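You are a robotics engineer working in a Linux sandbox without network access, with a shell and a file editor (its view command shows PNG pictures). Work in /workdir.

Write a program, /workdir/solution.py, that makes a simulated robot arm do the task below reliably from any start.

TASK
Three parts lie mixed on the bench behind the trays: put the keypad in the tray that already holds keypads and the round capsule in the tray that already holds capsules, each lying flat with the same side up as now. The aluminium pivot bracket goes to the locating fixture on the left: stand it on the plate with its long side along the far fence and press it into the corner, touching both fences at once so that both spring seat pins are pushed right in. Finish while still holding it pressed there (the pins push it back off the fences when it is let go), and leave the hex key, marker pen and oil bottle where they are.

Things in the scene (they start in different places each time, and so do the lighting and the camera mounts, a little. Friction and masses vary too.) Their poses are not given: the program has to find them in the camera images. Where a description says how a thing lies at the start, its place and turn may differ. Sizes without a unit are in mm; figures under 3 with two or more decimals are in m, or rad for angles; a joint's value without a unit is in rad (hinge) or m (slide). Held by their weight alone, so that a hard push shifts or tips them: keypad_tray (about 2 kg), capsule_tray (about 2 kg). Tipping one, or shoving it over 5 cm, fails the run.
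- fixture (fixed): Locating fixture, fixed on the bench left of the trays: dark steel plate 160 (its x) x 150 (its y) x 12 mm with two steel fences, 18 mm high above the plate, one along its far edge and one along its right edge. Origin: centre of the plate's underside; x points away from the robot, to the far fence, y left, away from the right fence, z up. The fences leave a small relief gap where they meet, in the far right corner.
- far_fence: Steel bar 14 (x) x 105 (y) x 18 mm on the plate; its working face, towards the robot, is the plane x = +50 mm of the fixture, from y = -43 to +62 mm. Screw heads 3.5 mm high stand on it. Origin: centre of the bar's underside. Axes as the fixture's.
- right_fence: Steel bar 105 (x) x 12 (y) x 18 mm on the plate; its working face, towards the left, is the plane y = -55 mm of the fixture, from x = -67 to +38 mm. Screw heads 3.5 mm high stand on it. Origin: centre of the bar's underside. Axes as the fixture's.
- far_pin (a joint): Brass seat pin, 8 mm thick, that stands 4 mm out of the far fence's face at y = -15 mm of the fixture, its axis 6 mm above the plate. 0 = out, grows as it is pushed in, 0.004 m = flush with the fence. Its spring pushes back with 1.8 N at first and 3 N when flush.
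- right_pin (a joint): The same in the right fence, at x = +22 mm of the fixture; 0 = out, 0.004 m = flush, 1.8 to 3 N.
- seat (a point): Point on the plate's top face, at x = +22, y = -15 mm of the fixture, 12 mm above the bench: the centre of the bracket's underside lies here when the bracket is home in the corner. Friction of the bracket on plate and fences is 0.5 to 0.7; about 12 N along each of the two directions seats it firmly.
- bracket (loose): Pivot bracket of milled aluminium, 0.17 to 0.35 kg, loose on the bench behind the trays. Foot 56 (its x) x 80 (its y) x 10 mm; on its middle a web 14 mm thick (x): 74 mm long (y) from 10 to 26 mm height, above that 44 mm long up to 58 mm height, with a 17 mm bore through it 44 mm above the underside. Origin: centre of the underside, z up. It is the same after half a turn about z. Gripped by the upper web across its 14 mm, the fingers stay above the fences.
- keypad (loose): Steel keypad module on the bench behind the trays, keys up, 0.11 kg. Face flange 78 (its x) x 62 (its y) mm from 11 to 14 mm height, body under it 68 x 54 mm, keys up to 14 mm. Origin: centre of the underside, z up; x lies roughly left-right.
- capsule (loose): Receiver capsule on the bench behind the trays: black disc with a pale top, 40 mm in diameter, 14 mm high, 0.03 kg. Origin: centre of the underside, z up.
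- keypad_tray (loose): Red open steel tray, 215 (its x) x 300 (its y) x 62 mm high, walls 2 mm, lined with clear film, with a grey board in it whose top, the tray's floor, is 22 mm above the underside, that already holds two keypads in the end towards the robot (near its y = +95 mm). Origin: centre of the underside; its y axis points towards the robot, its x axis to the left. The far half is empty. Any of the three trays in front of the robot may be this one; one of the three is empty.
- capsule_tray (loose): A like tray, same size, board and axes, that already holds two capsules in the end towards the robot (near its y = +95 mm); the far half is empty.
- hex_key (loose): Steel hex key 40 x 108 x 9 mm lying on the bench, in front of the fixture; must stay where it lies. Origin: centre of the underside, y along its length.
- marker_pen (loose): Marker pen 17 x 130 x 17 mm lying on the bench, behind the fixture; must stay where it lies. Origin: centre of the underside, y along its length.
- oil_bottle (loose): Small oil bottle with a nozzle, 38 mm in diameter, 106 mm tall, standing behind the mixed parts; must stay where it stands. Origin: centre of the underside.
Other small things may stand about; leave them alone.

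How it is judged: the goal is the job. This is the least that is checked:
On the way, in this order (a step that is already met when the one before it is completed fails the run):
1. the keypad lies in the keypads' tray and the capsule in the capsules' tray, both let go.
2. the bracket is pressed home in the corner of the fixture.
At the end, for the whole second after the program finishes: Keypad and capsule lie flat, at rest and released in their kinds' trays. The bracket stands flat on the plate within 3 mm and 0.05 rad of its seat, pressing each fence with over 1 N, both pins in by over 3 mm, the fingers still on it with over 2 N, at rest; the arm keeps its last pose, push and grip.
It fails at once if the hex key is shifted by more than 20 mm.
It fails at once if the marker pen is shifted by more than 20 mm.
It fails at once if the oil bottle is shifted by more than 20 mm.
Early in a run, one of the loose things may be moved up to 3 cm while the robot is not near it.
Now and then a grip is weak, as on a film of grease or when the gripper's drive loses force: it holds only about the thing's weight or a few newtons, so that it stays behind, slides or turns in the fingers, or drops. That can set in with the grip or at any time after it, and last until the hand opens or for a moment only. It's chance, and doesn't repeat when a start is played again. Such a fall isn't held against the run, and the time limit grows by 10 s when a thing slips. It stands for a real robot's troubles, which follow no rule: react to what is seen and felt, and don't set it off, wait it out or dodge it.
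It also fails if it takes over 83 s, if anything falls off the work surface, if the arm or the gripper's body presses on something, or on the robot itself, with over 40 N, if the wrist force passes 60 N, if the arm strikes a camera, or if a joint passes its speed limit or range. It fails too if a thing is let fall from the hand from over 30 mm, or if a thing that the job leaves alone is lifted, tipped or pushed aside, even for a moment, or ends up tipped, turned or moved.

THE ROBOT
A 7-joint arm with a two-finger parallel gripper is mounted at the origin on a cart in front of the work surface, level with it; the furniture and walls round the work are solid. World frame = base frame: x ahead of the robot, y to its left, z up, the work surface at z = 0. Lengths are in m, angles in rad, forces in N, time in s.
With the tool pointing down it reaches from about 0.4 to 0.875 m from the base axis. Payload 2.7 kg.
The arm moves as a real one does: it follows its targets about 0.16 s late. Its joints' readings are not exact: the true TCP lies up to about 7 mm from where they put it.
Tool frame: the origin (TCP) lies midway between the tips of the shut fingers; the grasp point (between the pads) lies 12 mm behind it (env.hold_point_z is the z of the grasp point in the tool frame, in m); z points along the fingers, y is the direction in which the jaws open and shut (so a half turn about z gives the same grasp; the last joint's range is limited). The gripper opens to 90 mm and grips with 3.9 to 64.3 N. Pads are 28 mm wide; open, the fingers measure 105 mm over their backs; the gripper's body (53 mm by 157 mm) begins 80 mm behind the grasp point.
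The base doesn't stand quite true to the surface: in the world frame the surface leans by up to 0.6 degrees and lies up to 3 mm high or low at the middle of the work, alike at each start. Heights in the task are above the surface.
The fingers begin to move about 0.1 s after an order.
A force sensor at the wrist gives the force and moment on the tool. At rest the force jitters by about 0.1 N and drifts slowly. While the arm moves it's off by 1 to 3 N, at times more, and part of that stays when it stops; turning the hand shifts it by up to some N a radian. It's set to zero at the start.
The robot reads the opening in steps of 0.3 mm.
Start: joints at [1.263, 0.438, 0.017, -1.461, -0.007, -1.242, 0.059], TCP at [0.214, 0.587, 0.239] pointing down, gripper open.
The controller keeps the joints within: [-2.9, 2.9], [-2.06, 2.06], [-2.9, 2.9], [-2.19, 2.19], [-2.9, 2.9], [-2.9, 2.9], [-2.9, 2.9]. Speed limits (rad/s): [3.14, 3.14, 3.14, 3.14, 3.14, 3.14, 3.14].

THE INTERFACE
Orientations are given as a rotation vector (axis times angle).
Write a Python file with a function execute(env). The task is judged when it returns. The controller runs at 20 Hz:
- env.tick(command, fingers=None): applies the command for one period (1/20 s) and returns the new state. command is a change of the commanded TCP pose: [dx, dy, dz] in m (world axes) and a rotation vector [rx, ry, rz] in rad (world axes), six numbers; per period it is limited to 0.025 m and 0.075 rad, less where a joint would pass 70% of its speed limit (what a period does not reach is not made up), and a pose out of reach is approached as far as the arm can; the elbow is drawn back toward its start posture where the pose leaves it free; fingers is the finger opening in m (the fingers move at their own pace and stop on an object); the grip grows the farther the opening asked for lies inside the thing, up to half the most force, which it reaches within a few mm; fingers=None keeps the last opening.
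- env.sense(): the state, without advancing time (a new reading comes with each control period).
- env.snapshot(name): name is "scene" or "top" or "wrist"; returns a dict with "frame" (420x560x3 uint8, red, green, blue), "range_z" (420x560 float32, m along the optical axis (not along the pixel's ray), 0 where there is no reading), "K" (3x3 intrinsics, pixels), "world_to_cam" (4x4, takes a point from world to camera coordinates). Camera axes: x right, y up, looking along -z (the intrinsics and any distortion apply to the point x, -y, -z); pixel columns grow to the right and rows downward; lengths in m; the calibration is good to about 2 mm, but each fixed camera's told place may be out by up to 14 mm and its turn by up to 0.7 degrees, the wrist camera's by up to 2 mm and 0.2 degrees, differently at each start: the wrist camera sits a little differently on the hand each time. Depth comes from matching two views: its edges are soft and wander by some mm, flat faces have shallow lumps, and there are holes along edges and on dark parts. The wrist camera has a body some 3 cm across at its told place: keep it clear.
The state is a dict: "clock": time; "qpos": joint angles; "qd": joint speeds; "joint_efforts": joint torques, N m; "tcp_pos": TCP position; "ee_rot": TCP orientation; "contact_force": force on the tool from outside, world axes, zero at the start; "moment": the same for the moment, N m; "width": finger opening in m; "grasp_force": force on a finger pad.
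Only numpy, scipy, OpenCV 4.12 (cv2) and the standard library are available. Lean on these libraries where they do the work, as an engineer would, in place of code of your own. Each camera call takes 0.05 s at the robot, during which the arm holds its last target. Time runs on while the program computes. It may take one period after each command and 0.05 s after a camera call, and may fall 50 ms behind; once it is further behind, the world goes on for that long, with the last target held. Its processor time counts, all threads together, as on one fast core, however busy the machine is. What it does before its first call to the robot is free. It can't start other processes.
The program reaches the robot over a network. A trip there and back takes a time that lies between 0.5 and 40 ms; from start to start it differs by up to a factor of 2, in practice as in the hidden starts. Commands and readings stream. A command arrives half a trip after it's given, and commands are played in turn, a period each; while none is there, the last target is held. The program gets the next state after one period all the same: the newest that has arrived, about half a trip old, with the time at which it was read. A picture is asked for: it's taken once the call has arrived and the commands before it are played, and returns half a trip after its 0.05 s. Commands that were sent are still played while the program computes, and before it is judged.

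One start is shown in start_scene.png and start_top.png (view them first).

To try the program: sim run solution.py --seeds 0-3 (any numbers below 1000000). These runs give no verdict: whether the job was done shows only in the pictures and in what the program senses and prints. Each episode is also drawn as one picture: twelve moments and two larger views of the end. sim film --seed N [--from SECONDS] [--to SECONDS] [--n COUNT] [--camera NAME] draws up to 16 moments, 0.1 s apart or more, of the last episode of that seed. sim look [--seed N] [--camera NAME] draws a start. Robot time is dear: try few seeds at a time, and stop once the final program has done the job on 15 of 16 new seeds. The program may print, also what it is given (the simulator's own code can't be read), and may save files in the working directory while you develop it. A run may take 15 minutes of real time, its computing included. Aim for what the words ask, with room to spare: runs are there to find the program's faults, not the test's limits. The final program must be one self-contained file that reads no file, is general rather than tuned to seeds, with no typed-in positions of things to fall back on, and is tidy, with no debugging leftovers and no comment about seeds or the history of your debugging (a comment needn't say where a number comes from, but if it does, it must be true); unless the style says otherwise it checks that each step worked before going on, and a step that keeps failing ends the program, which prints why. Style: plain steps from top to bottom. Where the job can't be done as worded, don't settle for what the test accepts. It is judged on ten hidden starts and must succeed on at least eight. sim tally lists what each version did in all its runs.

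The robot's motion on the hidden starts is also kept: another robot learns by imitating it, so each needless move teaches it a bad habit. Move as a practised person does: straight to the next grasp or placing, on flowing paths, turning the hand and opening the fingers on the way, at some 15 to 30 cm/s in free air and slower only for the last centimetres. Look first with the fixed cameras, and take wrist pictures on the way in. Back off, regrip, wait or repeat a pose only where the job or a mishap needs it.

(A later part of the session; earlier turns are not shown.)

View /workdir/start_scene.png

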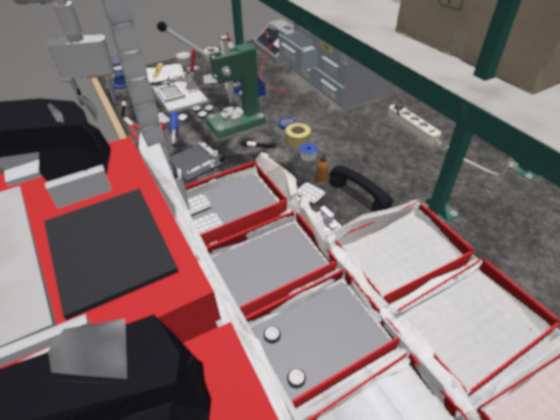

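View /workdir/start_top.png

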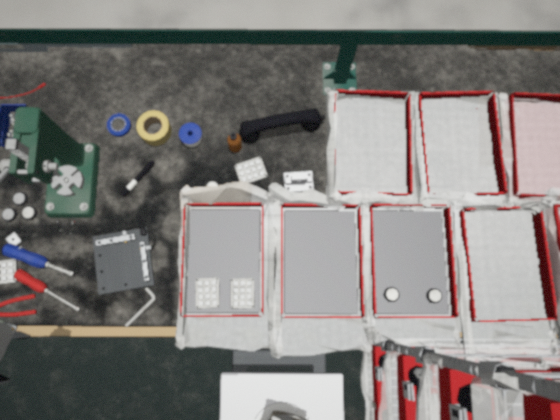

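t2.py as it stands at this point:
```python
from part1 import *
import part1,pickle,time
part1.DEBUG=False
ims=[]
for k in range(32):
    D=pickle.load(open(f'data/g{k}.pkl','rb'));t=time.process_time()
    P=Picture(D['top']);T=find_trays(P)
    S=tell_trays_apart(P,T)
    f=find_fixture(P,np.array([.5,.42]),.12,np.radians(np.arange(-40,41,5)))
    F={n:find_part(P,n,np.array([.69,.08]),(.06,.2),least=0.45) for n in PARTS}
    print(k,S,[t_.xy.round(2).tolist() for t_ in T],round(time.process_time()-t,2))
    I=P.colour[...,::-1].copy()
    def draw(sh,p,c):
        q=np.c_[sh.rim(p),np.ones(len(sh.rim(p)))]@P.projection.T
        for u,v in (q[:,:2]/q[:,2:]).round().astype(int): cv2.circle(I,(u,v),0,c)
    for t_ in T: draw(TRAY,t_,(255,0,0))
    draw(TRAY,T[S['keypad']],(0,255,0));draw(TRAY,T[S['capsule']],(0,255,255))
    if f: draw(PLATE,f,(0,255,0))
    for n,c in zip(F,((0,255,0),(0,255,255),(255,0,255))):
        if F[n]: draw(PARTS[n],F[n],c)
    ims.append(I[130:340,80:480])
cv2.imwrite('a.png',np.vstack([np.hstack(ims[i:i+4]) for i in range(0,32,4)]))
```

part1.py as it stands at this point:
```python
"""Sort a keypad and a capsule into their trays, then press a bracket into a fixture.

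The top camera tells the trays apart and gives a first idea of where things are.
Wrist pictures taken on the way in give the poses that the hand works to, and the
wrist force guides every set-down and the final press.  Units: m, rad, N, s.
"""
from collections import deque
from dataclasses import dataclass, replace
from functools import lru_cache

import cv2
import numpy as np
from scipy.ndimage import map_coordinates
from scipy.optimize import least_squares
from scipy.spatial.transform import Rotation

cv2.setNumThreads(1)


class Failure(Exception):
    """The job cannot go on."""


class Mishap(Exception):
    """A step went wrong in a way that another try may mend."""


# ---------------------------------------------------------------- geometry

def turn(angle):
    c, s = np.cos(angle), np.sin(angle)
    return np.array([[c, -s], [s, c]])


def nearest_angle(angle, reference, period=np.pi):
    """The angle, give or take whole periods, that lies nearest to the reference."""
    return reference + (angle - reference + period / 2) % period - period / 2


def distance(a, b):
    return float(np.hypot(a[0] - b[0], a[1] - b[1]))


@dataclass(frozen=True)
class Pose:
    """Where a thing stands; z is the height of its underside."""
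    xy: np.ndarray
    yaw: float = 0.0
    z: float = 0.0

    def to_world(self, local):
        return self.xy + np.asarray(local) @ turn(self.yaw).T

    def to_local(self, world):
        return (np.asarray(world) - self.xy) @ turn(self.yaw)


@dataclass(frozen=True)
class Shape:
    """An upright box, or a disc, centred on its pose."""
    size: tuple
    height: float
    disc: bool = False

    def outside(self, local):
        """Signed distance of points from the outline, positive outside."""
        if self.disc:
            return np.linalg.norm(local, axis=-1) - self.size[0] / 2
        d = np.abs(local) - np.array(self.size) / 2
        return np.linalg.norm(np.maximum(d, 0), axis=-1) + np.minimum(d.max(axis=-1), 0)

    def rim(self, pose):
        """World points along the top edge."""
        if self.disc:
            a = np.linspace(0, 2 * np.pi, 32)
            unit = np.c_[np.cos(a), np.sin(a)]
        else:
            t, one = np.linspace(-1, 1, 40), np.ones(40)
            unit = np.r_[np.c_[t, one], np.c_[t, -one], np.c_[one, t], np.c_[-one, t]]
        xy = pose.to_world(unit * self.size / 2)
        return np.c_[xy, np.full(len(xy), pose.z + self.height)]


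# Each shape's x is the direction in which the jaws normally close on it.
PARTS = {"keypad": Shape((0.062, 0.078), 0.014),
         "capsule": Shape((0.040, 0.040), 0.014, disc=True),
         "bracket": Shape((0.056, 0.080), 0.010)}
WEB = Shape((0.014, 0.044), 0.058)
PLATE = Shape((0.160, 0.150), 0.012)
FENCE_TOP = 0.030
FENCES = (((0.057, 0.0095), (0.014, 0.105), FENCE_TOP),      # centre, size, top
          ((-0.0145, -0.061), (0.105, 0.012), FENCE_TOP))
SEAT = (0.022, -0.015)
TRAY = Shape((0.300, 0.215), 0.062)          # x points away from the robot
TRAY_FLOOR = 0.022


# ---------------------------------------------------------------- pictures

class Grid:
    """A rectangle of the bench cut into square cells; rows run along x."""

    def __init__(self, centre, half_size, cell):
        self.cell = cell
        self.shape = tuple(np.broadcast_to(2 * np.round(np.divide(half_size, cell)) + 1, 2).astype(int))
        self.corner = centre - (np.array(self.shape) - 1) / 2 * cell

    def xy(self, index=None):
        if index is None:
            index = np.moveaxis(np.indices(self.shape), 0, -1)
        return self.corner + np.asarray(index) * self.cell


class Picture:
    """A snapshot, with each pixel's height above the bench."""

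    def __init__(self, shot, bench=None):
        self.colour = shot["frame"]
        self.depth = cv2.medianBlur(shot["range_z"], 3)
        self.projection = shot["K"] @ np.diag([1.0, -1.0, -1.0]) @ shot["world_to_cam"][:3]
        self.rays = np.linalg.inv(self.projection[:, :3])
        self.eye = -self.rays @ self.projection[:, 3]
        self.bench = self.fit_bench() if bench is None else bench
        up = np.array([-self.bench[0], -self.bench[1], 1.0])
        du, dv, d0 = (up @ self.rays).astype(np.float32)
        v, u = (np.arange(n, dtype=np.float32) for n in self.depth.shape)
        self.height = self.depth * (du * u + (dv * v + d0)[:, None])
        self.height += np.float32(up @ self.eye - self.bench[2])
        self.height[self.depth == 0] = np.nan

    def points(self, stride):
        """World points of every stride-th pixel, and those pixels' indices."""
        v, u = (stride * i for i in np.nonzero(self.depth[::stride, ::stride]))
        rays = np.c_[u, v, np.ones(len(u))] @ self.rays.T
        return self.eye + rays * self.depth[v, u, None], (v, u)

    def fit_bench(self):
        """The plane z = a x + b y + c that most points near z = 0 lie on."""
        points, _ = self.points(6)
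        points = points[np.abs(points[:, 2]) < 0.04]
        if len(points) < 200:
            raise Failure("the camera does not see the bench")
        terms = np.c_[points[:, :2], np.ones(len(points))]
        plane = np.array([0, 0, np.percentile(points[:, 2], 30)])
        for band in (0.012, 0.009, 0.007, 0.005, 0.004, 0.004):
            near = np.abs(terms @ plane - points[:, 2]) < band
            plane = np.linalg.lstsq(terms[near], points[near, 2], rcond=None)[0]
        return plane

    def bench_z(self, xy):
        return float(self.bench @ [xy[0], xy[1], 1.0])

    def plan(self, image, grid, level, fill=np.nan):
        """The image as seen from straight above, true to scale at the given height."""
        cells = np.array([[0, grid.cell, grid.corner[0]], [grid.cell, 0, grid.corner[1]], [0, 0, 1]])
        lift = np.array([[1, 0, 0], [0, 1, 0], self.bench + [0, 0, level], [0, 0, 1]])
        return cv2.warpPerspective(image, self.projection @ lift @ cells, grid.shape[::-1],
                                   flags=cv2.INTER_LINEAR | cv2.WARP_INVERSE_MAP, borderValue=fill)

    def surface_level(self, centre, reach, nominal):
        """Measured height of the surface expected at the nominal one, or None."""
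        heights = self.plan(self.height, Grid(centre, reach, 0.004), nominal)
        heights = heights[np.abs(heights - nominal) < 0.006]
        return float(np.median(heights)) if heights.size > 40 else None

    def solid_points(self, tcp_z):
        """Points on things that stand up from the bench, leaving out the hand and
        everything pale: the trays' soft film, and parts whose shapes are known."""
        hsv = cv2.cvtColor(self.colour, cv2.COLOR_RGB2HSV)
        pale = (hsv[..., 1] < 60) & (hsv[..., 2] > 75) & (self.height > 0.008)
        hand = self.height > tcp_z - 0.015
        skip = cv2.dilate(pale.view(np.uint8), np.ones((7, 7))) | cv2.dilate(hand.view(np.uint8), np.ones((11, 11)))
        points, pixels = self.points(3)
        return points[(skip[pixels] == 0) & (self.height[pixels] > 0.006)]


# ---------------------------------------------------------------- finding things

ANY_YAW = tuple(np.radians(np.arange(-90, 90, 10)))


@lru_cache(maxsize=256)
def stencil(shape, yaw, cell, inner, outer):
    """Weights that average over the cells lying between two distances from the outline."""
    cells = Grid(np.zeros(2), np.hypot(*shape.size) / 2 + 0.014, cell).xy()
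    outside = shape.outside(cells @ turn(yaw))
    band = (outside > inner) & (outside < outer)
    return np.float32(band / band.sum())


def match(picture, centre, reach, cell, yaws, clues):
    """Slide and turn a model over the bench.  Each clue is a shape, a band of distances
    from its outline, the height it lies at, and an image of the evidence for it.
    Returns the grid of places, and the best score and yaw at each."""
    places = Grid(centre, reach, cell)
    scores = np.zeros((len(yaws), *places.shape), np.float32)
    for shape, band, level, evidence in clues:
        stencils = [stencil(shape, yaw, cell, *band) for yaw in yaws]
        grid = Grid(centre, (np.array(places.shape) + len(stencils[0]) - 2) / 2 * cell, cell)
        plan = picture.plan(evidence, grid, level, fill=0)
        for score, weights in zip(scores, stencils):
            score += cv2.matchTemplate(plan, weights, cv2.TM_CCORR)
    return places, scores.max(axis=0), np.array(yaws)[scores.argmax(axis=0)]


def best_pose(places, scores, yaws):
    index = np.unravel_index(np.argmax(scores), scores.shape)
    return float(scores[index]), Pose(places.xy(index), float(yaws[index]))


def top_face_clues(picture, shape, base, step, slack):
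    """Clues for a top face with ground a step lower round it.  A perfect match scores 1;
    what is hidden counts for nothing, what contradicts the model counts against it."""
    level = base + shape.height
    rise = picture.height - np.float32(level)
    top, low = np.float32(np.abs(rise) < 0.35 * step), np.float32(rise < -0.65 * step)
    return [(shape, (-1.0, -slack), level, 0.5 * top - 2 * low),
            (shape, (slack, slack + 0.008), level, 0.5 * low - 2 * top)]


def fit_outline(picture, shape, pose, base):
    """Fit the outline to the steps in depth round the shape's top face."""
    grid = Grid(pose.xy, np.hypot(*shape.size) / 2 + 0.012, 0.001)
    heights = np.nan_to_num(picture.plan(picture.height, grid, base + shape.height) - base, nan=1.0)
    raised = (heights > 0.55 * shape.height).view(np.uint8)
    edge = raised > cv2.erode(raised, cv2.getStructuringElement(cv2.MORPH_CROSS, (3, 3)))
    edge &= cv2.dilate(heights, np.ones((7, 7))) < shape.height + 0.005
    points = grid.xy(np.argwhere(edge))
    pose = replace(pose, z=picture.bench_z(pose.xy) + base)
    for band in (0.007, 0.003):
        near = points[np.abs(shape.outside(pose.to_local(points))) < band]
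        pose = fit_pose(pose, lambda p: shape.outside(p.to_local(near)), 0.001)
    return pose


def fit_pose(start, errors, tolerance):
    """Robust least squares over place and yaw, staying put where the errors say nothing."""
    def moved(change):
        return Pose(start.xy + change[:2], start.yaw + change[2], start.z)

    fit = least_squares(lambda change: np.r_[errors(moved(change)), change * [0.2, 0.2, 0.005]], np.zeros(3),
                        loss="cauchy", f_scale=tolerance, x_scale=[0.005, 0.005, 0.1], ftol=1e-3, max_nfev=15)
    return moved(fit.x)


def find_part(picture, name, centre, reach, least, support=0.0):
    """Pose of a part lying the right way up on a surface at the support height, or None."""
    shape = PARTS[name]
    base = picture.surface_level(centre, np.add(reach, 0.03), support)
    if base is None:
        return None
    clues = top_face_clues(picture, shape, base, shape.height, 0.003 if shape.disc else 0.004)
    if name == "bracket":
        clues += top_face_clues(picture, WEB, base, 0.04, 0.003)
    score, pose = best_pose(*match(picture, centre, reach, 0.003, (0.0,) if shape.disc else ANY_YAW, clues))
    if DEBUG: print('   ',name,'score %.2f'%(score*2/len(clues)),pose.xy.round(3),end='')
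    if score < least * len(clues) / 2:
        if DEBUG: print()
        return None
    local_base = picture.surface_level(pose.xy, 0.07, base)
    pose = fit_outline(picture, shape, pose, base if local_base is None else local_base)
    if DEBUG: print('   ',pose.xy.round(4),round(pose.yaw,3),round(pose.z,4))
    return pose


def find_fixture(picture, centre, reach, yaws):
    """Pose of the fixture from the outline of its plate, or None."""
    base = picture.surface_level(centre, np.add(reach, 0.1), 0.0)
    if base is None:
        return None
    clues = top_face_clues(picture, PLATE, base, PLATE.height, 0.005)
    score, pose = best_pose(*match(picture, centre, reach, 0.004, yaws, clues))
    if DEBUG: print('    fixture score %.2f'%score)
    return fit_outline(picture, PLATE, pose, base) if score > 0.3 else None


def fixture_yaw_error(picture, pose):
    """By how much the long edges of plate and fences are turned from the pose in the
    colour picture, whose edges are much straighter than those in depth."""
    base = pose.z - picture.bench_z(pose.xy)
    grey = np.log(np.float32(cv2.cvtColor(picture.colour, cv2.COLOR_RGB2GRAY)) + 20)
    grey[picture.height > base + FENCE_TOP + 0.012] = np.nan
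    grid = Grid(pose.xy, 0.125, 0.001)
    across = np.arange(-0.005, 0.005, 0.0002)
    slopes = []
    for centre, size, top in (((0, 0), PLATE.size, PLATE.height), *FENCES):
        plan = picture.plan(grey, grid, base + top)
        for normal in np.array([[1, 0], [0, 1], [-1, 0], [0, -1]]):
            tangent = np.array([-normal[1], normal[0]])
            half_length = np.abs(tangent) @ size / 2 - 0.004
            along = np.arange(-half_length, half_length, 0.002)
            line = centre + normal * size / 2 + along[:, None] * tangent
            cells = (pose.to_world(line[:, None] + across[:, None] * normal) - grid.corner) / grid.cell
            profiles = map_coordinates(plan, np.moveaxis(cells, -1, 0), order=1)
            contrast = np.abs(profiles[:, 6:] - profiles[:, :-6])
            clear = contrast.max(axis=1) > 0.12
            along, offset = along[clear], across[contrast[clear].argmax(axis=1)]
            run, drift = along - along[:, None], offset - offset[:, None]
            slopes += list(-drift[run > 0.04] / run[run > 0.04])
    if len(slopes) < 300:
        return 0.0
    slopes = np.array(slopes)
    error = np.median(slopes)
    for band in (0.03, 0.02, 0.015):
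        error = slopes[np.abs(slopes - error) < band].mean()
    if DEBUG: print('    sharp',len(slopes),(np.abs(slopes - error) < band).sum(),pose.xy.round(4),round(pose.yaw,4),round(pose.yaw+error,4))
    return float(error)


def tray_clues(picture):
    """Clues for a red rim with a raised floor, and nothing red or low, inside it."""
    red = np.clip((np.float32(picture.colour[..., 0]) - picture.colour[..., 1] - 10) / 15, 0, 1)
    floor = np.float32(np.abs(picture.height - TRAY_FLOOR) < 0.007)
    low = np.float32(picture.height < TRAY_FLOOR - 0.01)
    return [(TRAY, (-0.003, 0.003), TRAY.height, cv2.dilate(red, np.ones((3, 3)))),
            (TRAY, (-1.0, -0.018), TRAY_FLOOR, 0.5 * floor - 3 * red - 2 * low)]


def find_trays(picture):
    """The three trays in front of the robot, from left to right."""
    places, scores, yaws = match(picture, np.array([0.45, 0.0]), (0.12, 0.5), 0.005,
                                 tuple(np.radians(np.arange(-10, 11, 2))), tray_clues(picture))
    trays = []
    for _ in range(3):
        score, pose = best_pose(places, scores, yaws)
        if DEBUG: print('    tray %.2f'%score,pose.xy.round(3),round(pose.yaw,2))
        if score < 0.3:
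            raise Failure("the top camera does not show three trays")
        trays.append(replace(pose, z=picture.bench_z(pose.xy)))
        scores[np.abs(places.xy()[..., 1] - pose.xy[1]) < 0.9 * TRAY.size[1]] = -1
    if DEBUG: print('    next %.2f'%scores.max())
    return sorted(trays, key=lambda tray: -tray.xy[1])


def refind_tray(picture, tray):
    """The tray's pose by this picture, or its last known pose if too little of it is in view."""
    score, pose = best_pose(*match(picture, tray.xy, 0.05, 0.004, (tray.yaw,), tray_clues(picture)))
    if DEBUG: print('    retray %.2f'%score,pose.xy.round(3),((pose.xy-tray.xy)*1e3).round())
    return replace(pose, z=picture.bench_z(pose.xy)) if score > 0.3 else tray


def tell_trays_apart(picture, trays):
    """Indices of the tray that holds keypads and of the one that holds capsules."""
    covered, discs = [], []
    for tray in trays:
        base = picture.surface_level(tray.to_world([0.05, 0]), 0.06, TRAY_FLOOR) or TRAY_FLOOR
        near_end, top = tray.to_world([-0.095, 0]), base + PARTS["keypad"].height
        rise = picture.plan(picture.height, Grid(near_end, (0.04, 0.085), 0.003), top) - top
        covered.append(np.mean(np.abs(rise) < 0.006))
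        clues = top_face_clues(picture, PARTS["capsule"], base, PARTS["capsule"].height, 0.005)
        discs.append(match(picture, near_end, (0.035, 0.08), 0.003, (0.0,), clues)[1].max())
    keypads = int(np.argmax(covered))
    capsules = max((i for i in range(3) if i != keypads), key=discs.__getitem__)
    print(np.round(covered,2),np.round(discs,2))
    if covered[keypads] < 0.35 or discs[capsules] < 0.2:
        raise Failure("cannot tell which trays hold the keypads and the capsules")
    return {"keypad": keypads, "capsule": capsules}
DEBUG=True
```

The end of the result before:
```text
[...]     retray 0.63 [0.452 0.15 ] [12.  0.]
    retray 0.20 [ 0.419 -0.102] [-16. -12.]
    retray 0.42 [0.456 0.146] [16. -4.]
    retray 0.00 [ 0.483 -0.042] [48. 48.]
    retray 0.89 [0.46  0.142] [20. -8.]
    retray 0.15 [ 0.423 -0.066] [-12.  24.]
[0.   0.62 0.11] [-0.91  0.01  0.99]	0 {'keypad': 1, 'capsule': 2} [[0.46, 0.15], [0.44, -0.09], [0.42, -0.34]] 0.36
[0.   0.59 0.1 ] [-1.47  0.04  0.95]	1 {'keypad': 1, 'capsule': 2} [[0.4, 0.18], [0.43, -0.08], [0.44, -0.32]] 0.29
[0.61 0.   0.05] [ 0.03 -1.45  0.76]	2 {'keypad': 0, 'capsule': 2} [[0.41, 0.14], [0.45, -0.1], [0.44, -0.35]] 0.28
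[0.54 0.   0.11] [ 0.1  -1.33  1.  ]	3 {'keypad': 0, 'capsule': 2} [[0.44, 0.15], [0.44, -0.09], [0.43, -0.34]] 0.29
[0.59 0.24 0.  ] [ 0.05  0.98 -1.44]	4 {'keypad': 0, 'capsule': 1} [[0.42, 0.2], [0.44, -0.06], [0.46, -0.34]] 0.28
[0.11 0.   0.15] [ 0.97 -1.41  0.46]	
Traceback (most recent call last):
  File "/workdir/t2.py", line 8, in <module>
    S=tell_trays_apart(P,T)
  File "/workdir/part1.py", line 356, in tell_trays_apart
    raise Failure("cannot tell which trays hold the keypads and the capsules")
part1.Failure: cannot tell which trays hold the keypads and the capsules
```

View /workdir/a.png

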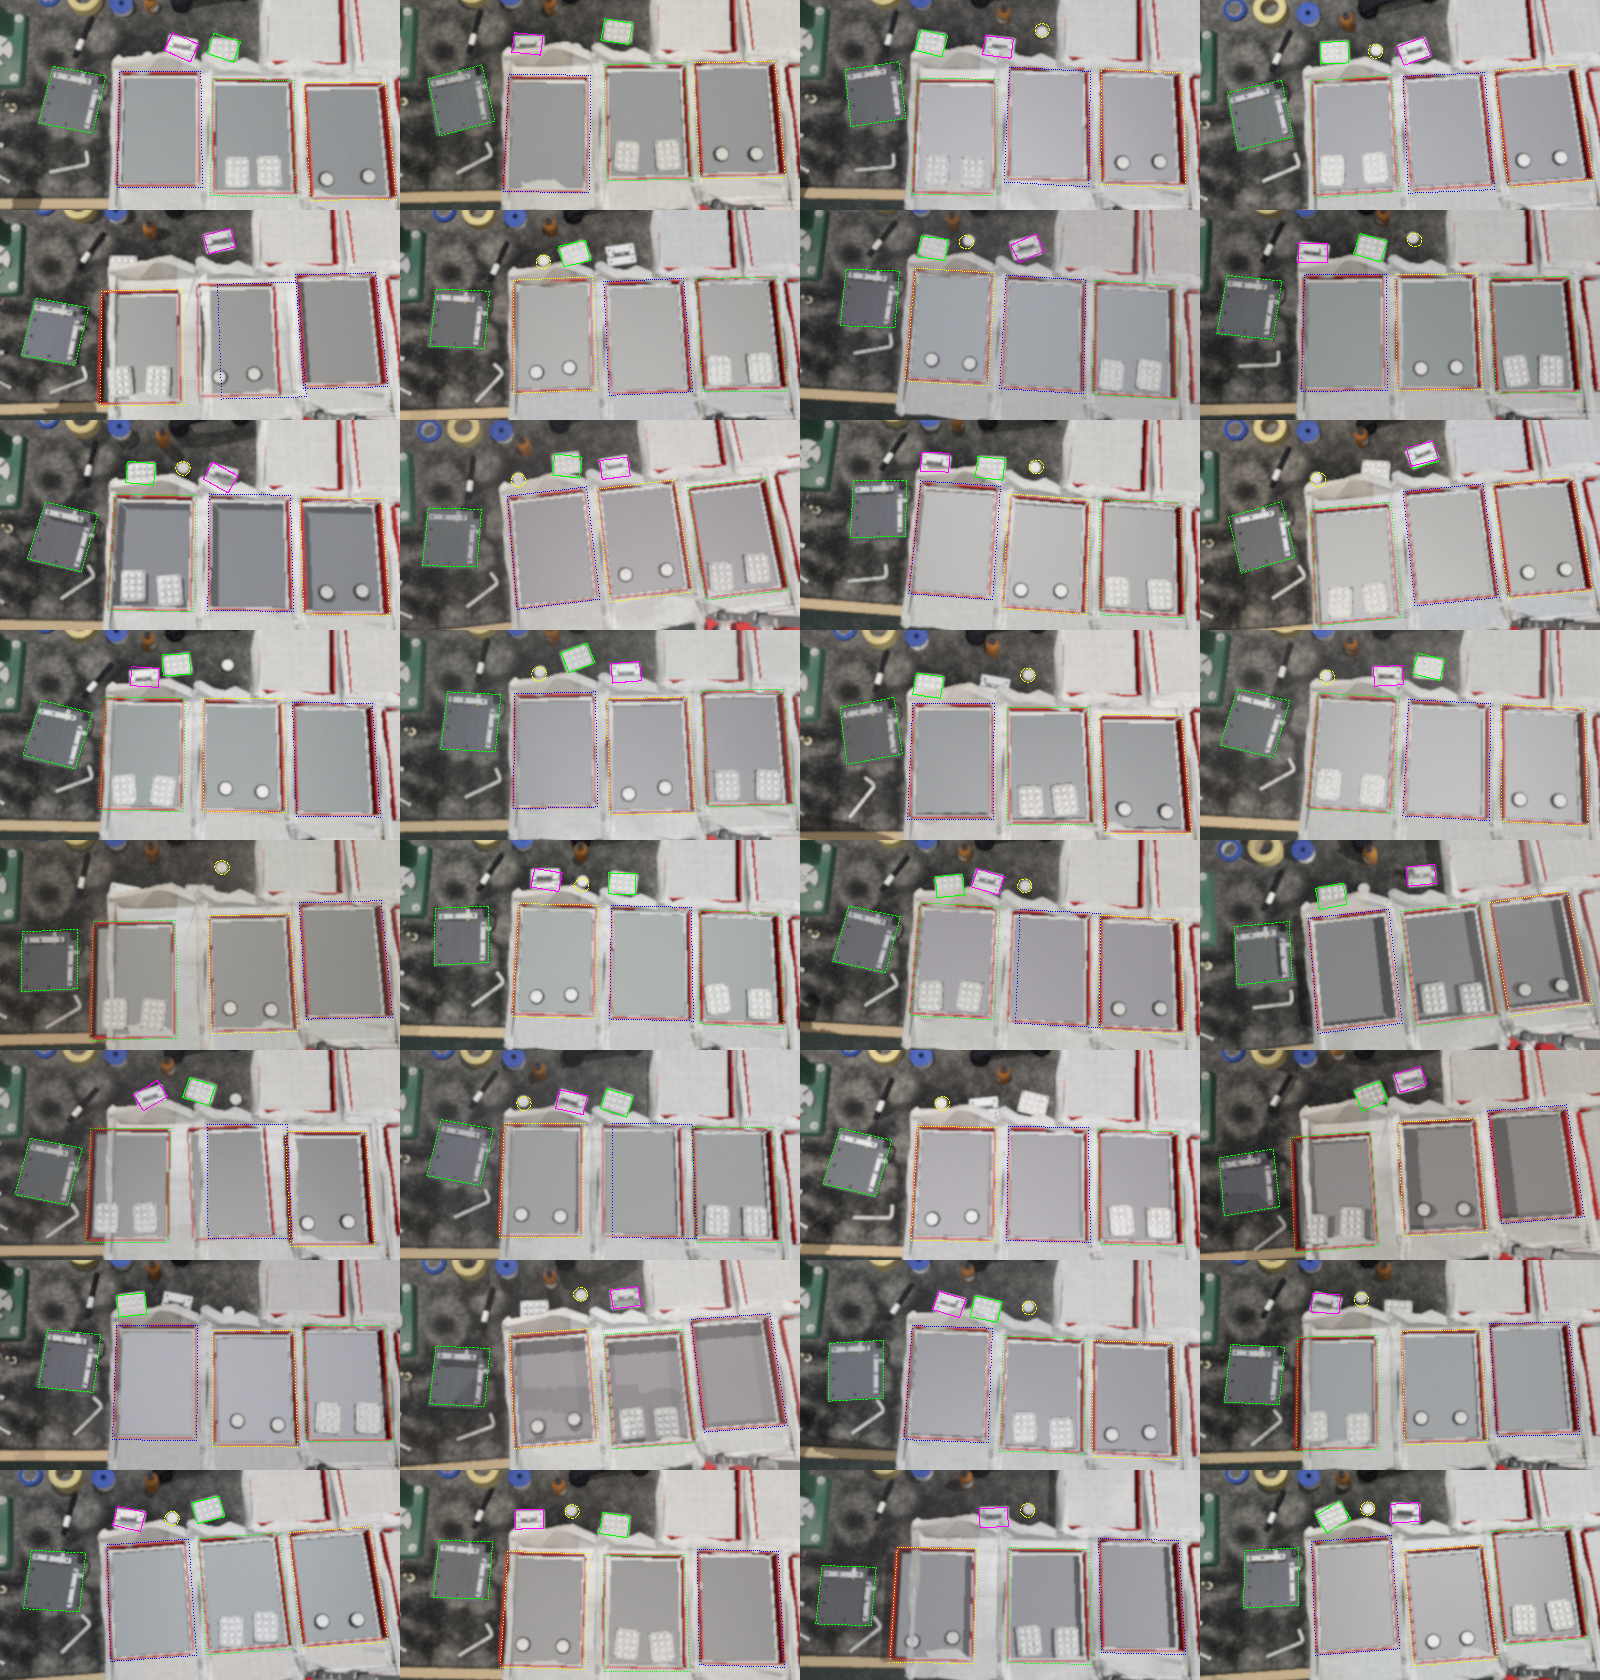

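```bash
cd /workdir; cat > t3.py <<'E'
from part1 import *
import part1,pickle,time
part1.DEBUG=False
ims=[]
for k in range(32):
    D=pickle.load(open(f'data/g{k}.pkl','rb'))
    P=Picture(D['top'])
    print(k,[round(float(np.nanmedian(P.plan(P.height,Grid(np.array(c),.04,.004),.02)))*1e3) for c in [(.49,.16),(.49,-.09),(.49,-.33),(.35,-.33),(.4,.5),(.72,.05),(.76,-.25)]])
    if k in(5,21,22,9): ims.append(cv2.applyColorMap(np.clip(np.nan_to_num(P.height+.015)/.06*255,0,255).astype('u1'),cv2.COLORMAP_TURBO))
cv2.imwrite('a.png',np.vstack([np.hstack(ims[:2]),np.hstack(ims[2:])]))
E
python3 t3.py
```

View /workdir/a.png

```text
0 [17, 15, 14, 14, 0, -2, 5]
1 [16, 15, 13, 15, -1, -1, 4]
2 [17, 15, 13, 14, -1, -3, 3]
3 [18, 15, 14, 14, -1, -2, 5]
4 [17, 15, 13, 13, 1, -4, 3]
5 [17, 14, 13, 15, -1, 1, 3]
6 [17, 14, 14, 19, 0, -1, 5]
7 [16, 16, 14, 24, -2, -1, 5]
8 [18, 14, 14, 13, 0, -2, 5]
9 [16, 15, 14, 14, 0, -4, 4]
10 [15, 15, 14, 17, -3, -2, 4]
11 [16, 16, 14, 15, -1, -2, 4]
12 [16, 15, 13, 12, 0, 0, 4]
13 [16, 15, 16, 19, -1, 0, 5]
14 [17, 16, 15, 14, -1, -3, 2]
15 [17, 17, 15, 15, -1, 0, 5]
16 [16, 15, 14, 12, 7, -3, 3]
17 [19, 16, 15, 17, -2, -2, 5]
18 [16, 16, 13, 14, 0, -3, 3]
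19 [18, 16, 17, 15, 1, 0, 6]
20 [16, 16, 12, 12, 1, 5, 1]
21 [16, 14, 13, 22, -2, -3, 5]
22 [17, 14, 13, 23, -2, -1, 3]
23 [18, 16, 14, 14, 1, -2, 5]
24 [17, 17, 14, 20, -1, -2, 6]
25 [18, 17, 14, 16, 0, -1, 6]
26 [18, 15, 14, 16, 0, -4, 5]
27 [19, 15, 15, 14, -1, -1, 5]
28 [17, 15, 14, 14, 0, -4, 4]
29 [17, 15, 15, 13, 0, -1, 5]
30 [17, 16, 13, 13, 7, -3, 4]
31 [17, 15, 14, 21, -1, -2, 4]
```

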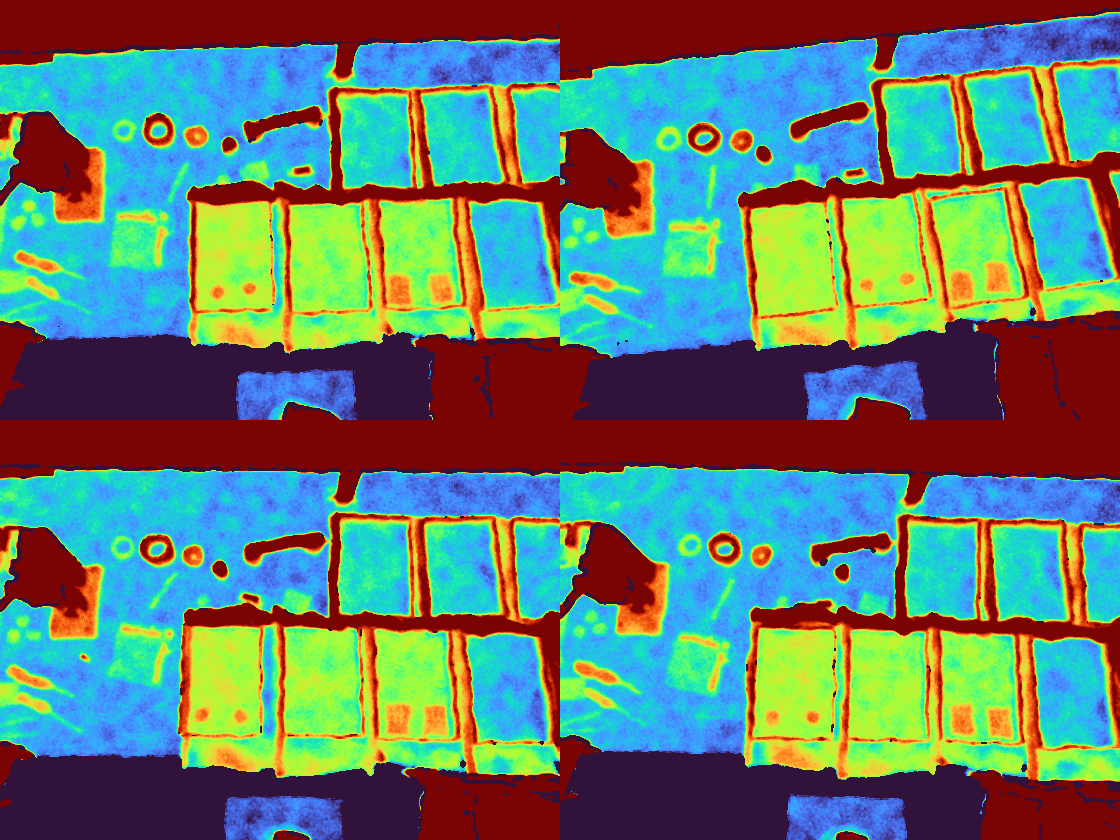

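```bash
cd /workdir; python3 - <<'E'
s=open('part1.py').read()
s=s.replace('''        """The plane z = a x + b y + c that most points near z = 0 lie on."""
        points, _ = self.points(6)
        points = points[np.abs(points[:, 2]) < 0.04]
        if len(points) < 200:
            raise Failure("the camera does not see the bench")
''','''        """The plane z = a x + b y + c through the dark points near z = 0."""
        points, pixels = self.points(6)
        low = np.abs(points[:, 2]) < 0.04
        if low.sum() < 200:
            raise Failure("the camera does not see the bench")
        shade = self.colour[pixels][:, 1]
        points = points[low & (shade <= np.median(shade[low]))]
''')
s=s.replace('''        heights = heights[np.abs(heights - nominal) < 0.006]
        return float(np.median(heights)) if heights.size > 40 else None
''','''        level = nominal
        for band in (0.007, 0.005, 0.004):
            near = heights[np.abs(heights - level) < band]
            if near.size < 40:
                return None
            level = float(np.median(near))
        return level
''')
open('part1.py','w').write(s)
E
python3 t3.py | head -12;  OMP_NUM_THREADS=1 python3 t2.py | paste - -
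```

View /workdir/a.png

```text
0 [19, 19, 19, 19, 0, 0, 8]
1 [19, 20, 20, 21, 0, 2, 8]
2 [20, 19, 18, 19, 0, 0, 7]
3 [21, 19, 19, 20, -1, 0, 9]
4 [20, 20, 19, 20, 2, -1, 8]
5 [20, 18, 18, 20, -1, 4, 8]
6 [19, 17, 18, 24, 1, 1, 8]
7 [18, 20, 20, 30, -1, 2, 10]
8 [20, 18, 19, 19, 0, 0, 8]
9 [19, 20, 21, 21, 0, 0, 9]
10 [18, 20, 20, 23, -1, 1, 8]
11 [18, 20, 20, 21, 0, 1, 9]
[0.   0.66 0.14] [-0.88  0.02  1.  ]	0 {'keypad': 1, 'capsule': 2} [[0.46, 0.15], [0.44, -0.09], [0.42, -0.34]] 0.36
[0.   0.63 0.15] [-1.31 -0.01  0.99]	1 {'keypad': 1, 'capsule': 2} [[0.4, 0.18], [0.43, -0.08], [0.44, -0.32]] 0.32
[0.66 0.   0.12] [ 0.06 -1.41  0.98]	2 {'keypad': 0, 'capsule': 2} [[0.41, 0.14], [0.45, -0.1], [0.44, -0.35]] 0.28
[0.56 0.   0.14] [ 0.05 -0.98  1.  ]	3 {'keypad': 0, 'capsule': 2} [[0.44, 0.15], [0.44, -0.09], [0.43, -0.34]] 0.3
[0.65 0.26 0.  ] [ 0.17  0.88 -1.42]	4 {'keypad': 0, 'capsule': 1} [[0.42, 0.2], [0.44, -0.06], [0.46, -0.34]] 0.29
[0.12 0.   0.61] [ 0.98 -1.36  0.02]	5 {'keypad': 2, 'capsule': 0} [[0.46, 0.16], [0.44, -0.09], [0.44, -0.34]] 0.29
[0.11 0.   0.62] [ 0.97 -1.02  0.01]	6 {'keypad': 2, 'capsule': 0} [[0.46, 0.15], [0.44, -0.1], [0.44, -0.34]] 0.3
[0.   0.14 0.66] [-1.06  0.99 -0.  ]	7 {'keypad': 2, 'capsule': 1} [[0.45, 0.16], [0.45, -0.09], [0.44, -0.34]] 0.29
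[0.61 0.   0.13] [ 0.06 -1.44  0.98]	8 {'keypad': 0, 'capsule': 2} [[0.43, 0.16], [0.44, -0.1], [0.43, -0.34]] 0.29
[0.   0.14 0.62] [-1.41  0.99  0.01]	9 {'keypad': 2, 'capsule': 1} [[0.45, 0.16], [0.44, -0.09], [0.42, -0.34]] 0.38
[0.   0.17 0.65] [-1.13  0.99  0.06]	10 {'keypad': 2, 'capsule': 1} [[0.46, 0.16], [0.44, -0.08], [0.46, -0.34]] 0.4
[0.66 0.   0.15] [ 0.   -1.01  1.  ]	11 {'keypad': 0, 'capsule': 2} [[0.42, 0.15], [0.44, -0.1], [0.44, -0.35]] 0.34
[0.68 0.15 0.  ] [ 0.07  0.96 -0.86]	12 {'keypad': 0, 'capsule': 1} [[0.45, 0.18], [0.45, -0.09], [0.44, -0.33]] 0.29
[0.   0.17 0.63] [-1.26  1.    0.04]	13 {'keypad': 2, 'capsule': 1} [[0.46, 0.17], [0.44, -0.08], [0.46, -0.34]] 0.29
[0.   0.61 0.16] [-0.77  0.03  1.  ]	14 {'keypad': 1, 'capsule': 2} [[0.44, 0.17], [0.44, -0.08], [0.42, -0.33]] 0.34
[0.58 0.   0.15] [ 0.01 -1.07  1.  ]	15 {'keypad': 0, 'capsule': 2} [[0.45, 0.16], [0.44, -0.09], [0.44, -0.34]] 0.29
[0.64 0.14 0.  ] [ 0.    1.   -1.25]	16 {'keypad': 0, 'capsule': 1} [[0.39, 0.21], [0.4, -0.09], [0.43, -0.34]] 0.28
[0.13 0.   0.62] [ 0.98 -1.11  0.01]	17 {'keypad': 2, 'capsule': 0} [[0.44, 0.14], [0.44, -0.12], [0.44, -0.35]] 0.34
[0.63 0.   0.15] [ 0.   -1.02  1.  ]	18 {'keypad': 0, 'capsule': 2} [[0.46, 0.16], [0.45, -0.09], [0.45, -0.33]] 0.36
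[0.   0.62 0.13] [-1.11  0.05  1.  ]	19 {'keypad': 1, 'capsule': 2} [[0.44, 0.14], [0.43, -0.11], [0.44, -0.35]] 0.3
[0.6  0.1  0.15] [0.04 0.13 0.99]	20 {'keypad': 0, 'capsule': 2} [[0.44, 0.22], [0.44, -0.04], [0.43, -0.3]] 0.3
[0.14 0.   0.67] [ 0.98 -1.18  0.05]	21 {'keypad': 2, 'capsule': 0} [[0.46, 0.18], [0.46, -0.08], [0.46, -0.33]] 0.3
[0.13 0.   0.59] [ 0.98 -1.44  0.11]	22 {'keypad': 2, 'capsule': 0} [[0.44, 0.15], [0.44, -0.1], [0.44, -0.34]] 0.28
[0.61 0.14 0.  ] [ 0.17  0.99 -1.5 ]	23 {'keypad': 0, 'capsule': 1} [[0.41, 0.19], [0.43, -0.1], [0.44, -0.35]] 0.28
[0.   0.14 0.61] [-1.26  0.99  0.25]	24 {'keypad': 2, 'capsule': 1} [[0.44, 0.17], [0.42, -0.09], [0.44, -0.32]] 0.26
[0.13 0.65 0.  ] [ 0.99  0.15 -0.97]	25 {'keypad': 1, 'capsule': 0} [[0.43, 0.15], [0.41, -0.1], [0.44, -0.34]] 0.29
[0.   0.63 0.15] [-0.97  0.03  1.  ]	26 {'keypad': 1, 'capsule': 2} [[0.44, 0.16], [0.42, -0.09], [0.42, -0.33]] 0.28
[0.64 0.16 0.  ] [ 0.    0.95 -1.2 ]	27 {'keypad': 0, 'capsule': 1} [[0.43, 0.18], [0.44, -0.1], [0.46, -0.34]] 0.27
[0.   0.64 0.15] [-1.13  0.1   0.99]	28 {'keypad': 1, 'capsule': 2} [[0.44, 0.17], [0.44, -0.08], [0.44, -0.32]] 0.31
[0.17 0.66 0.  ] [ 1.   -0.01 -1.27]	29 {'keypad': 1, 'capsule': 0} [[0.42, 0.18], [0.43, -0.08], [0.44, -0.34]] 0.29
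[0.21 0.65 0.  ] [ 0.99 -0.03 -1.21]	30 {'keypad': 1, 'capsule': 0} [[0.4, 0.2], [0.4, -0.1], [0.44, -0.35]] 0.28
[0.   0.14 0.58] [-1.1   0.99  0.01]	31 {'keypad': 2, 'capsule': 1} [[0.46, 0.15], [0.43, -0.09], [0.46, -0.34]] 0.29
```

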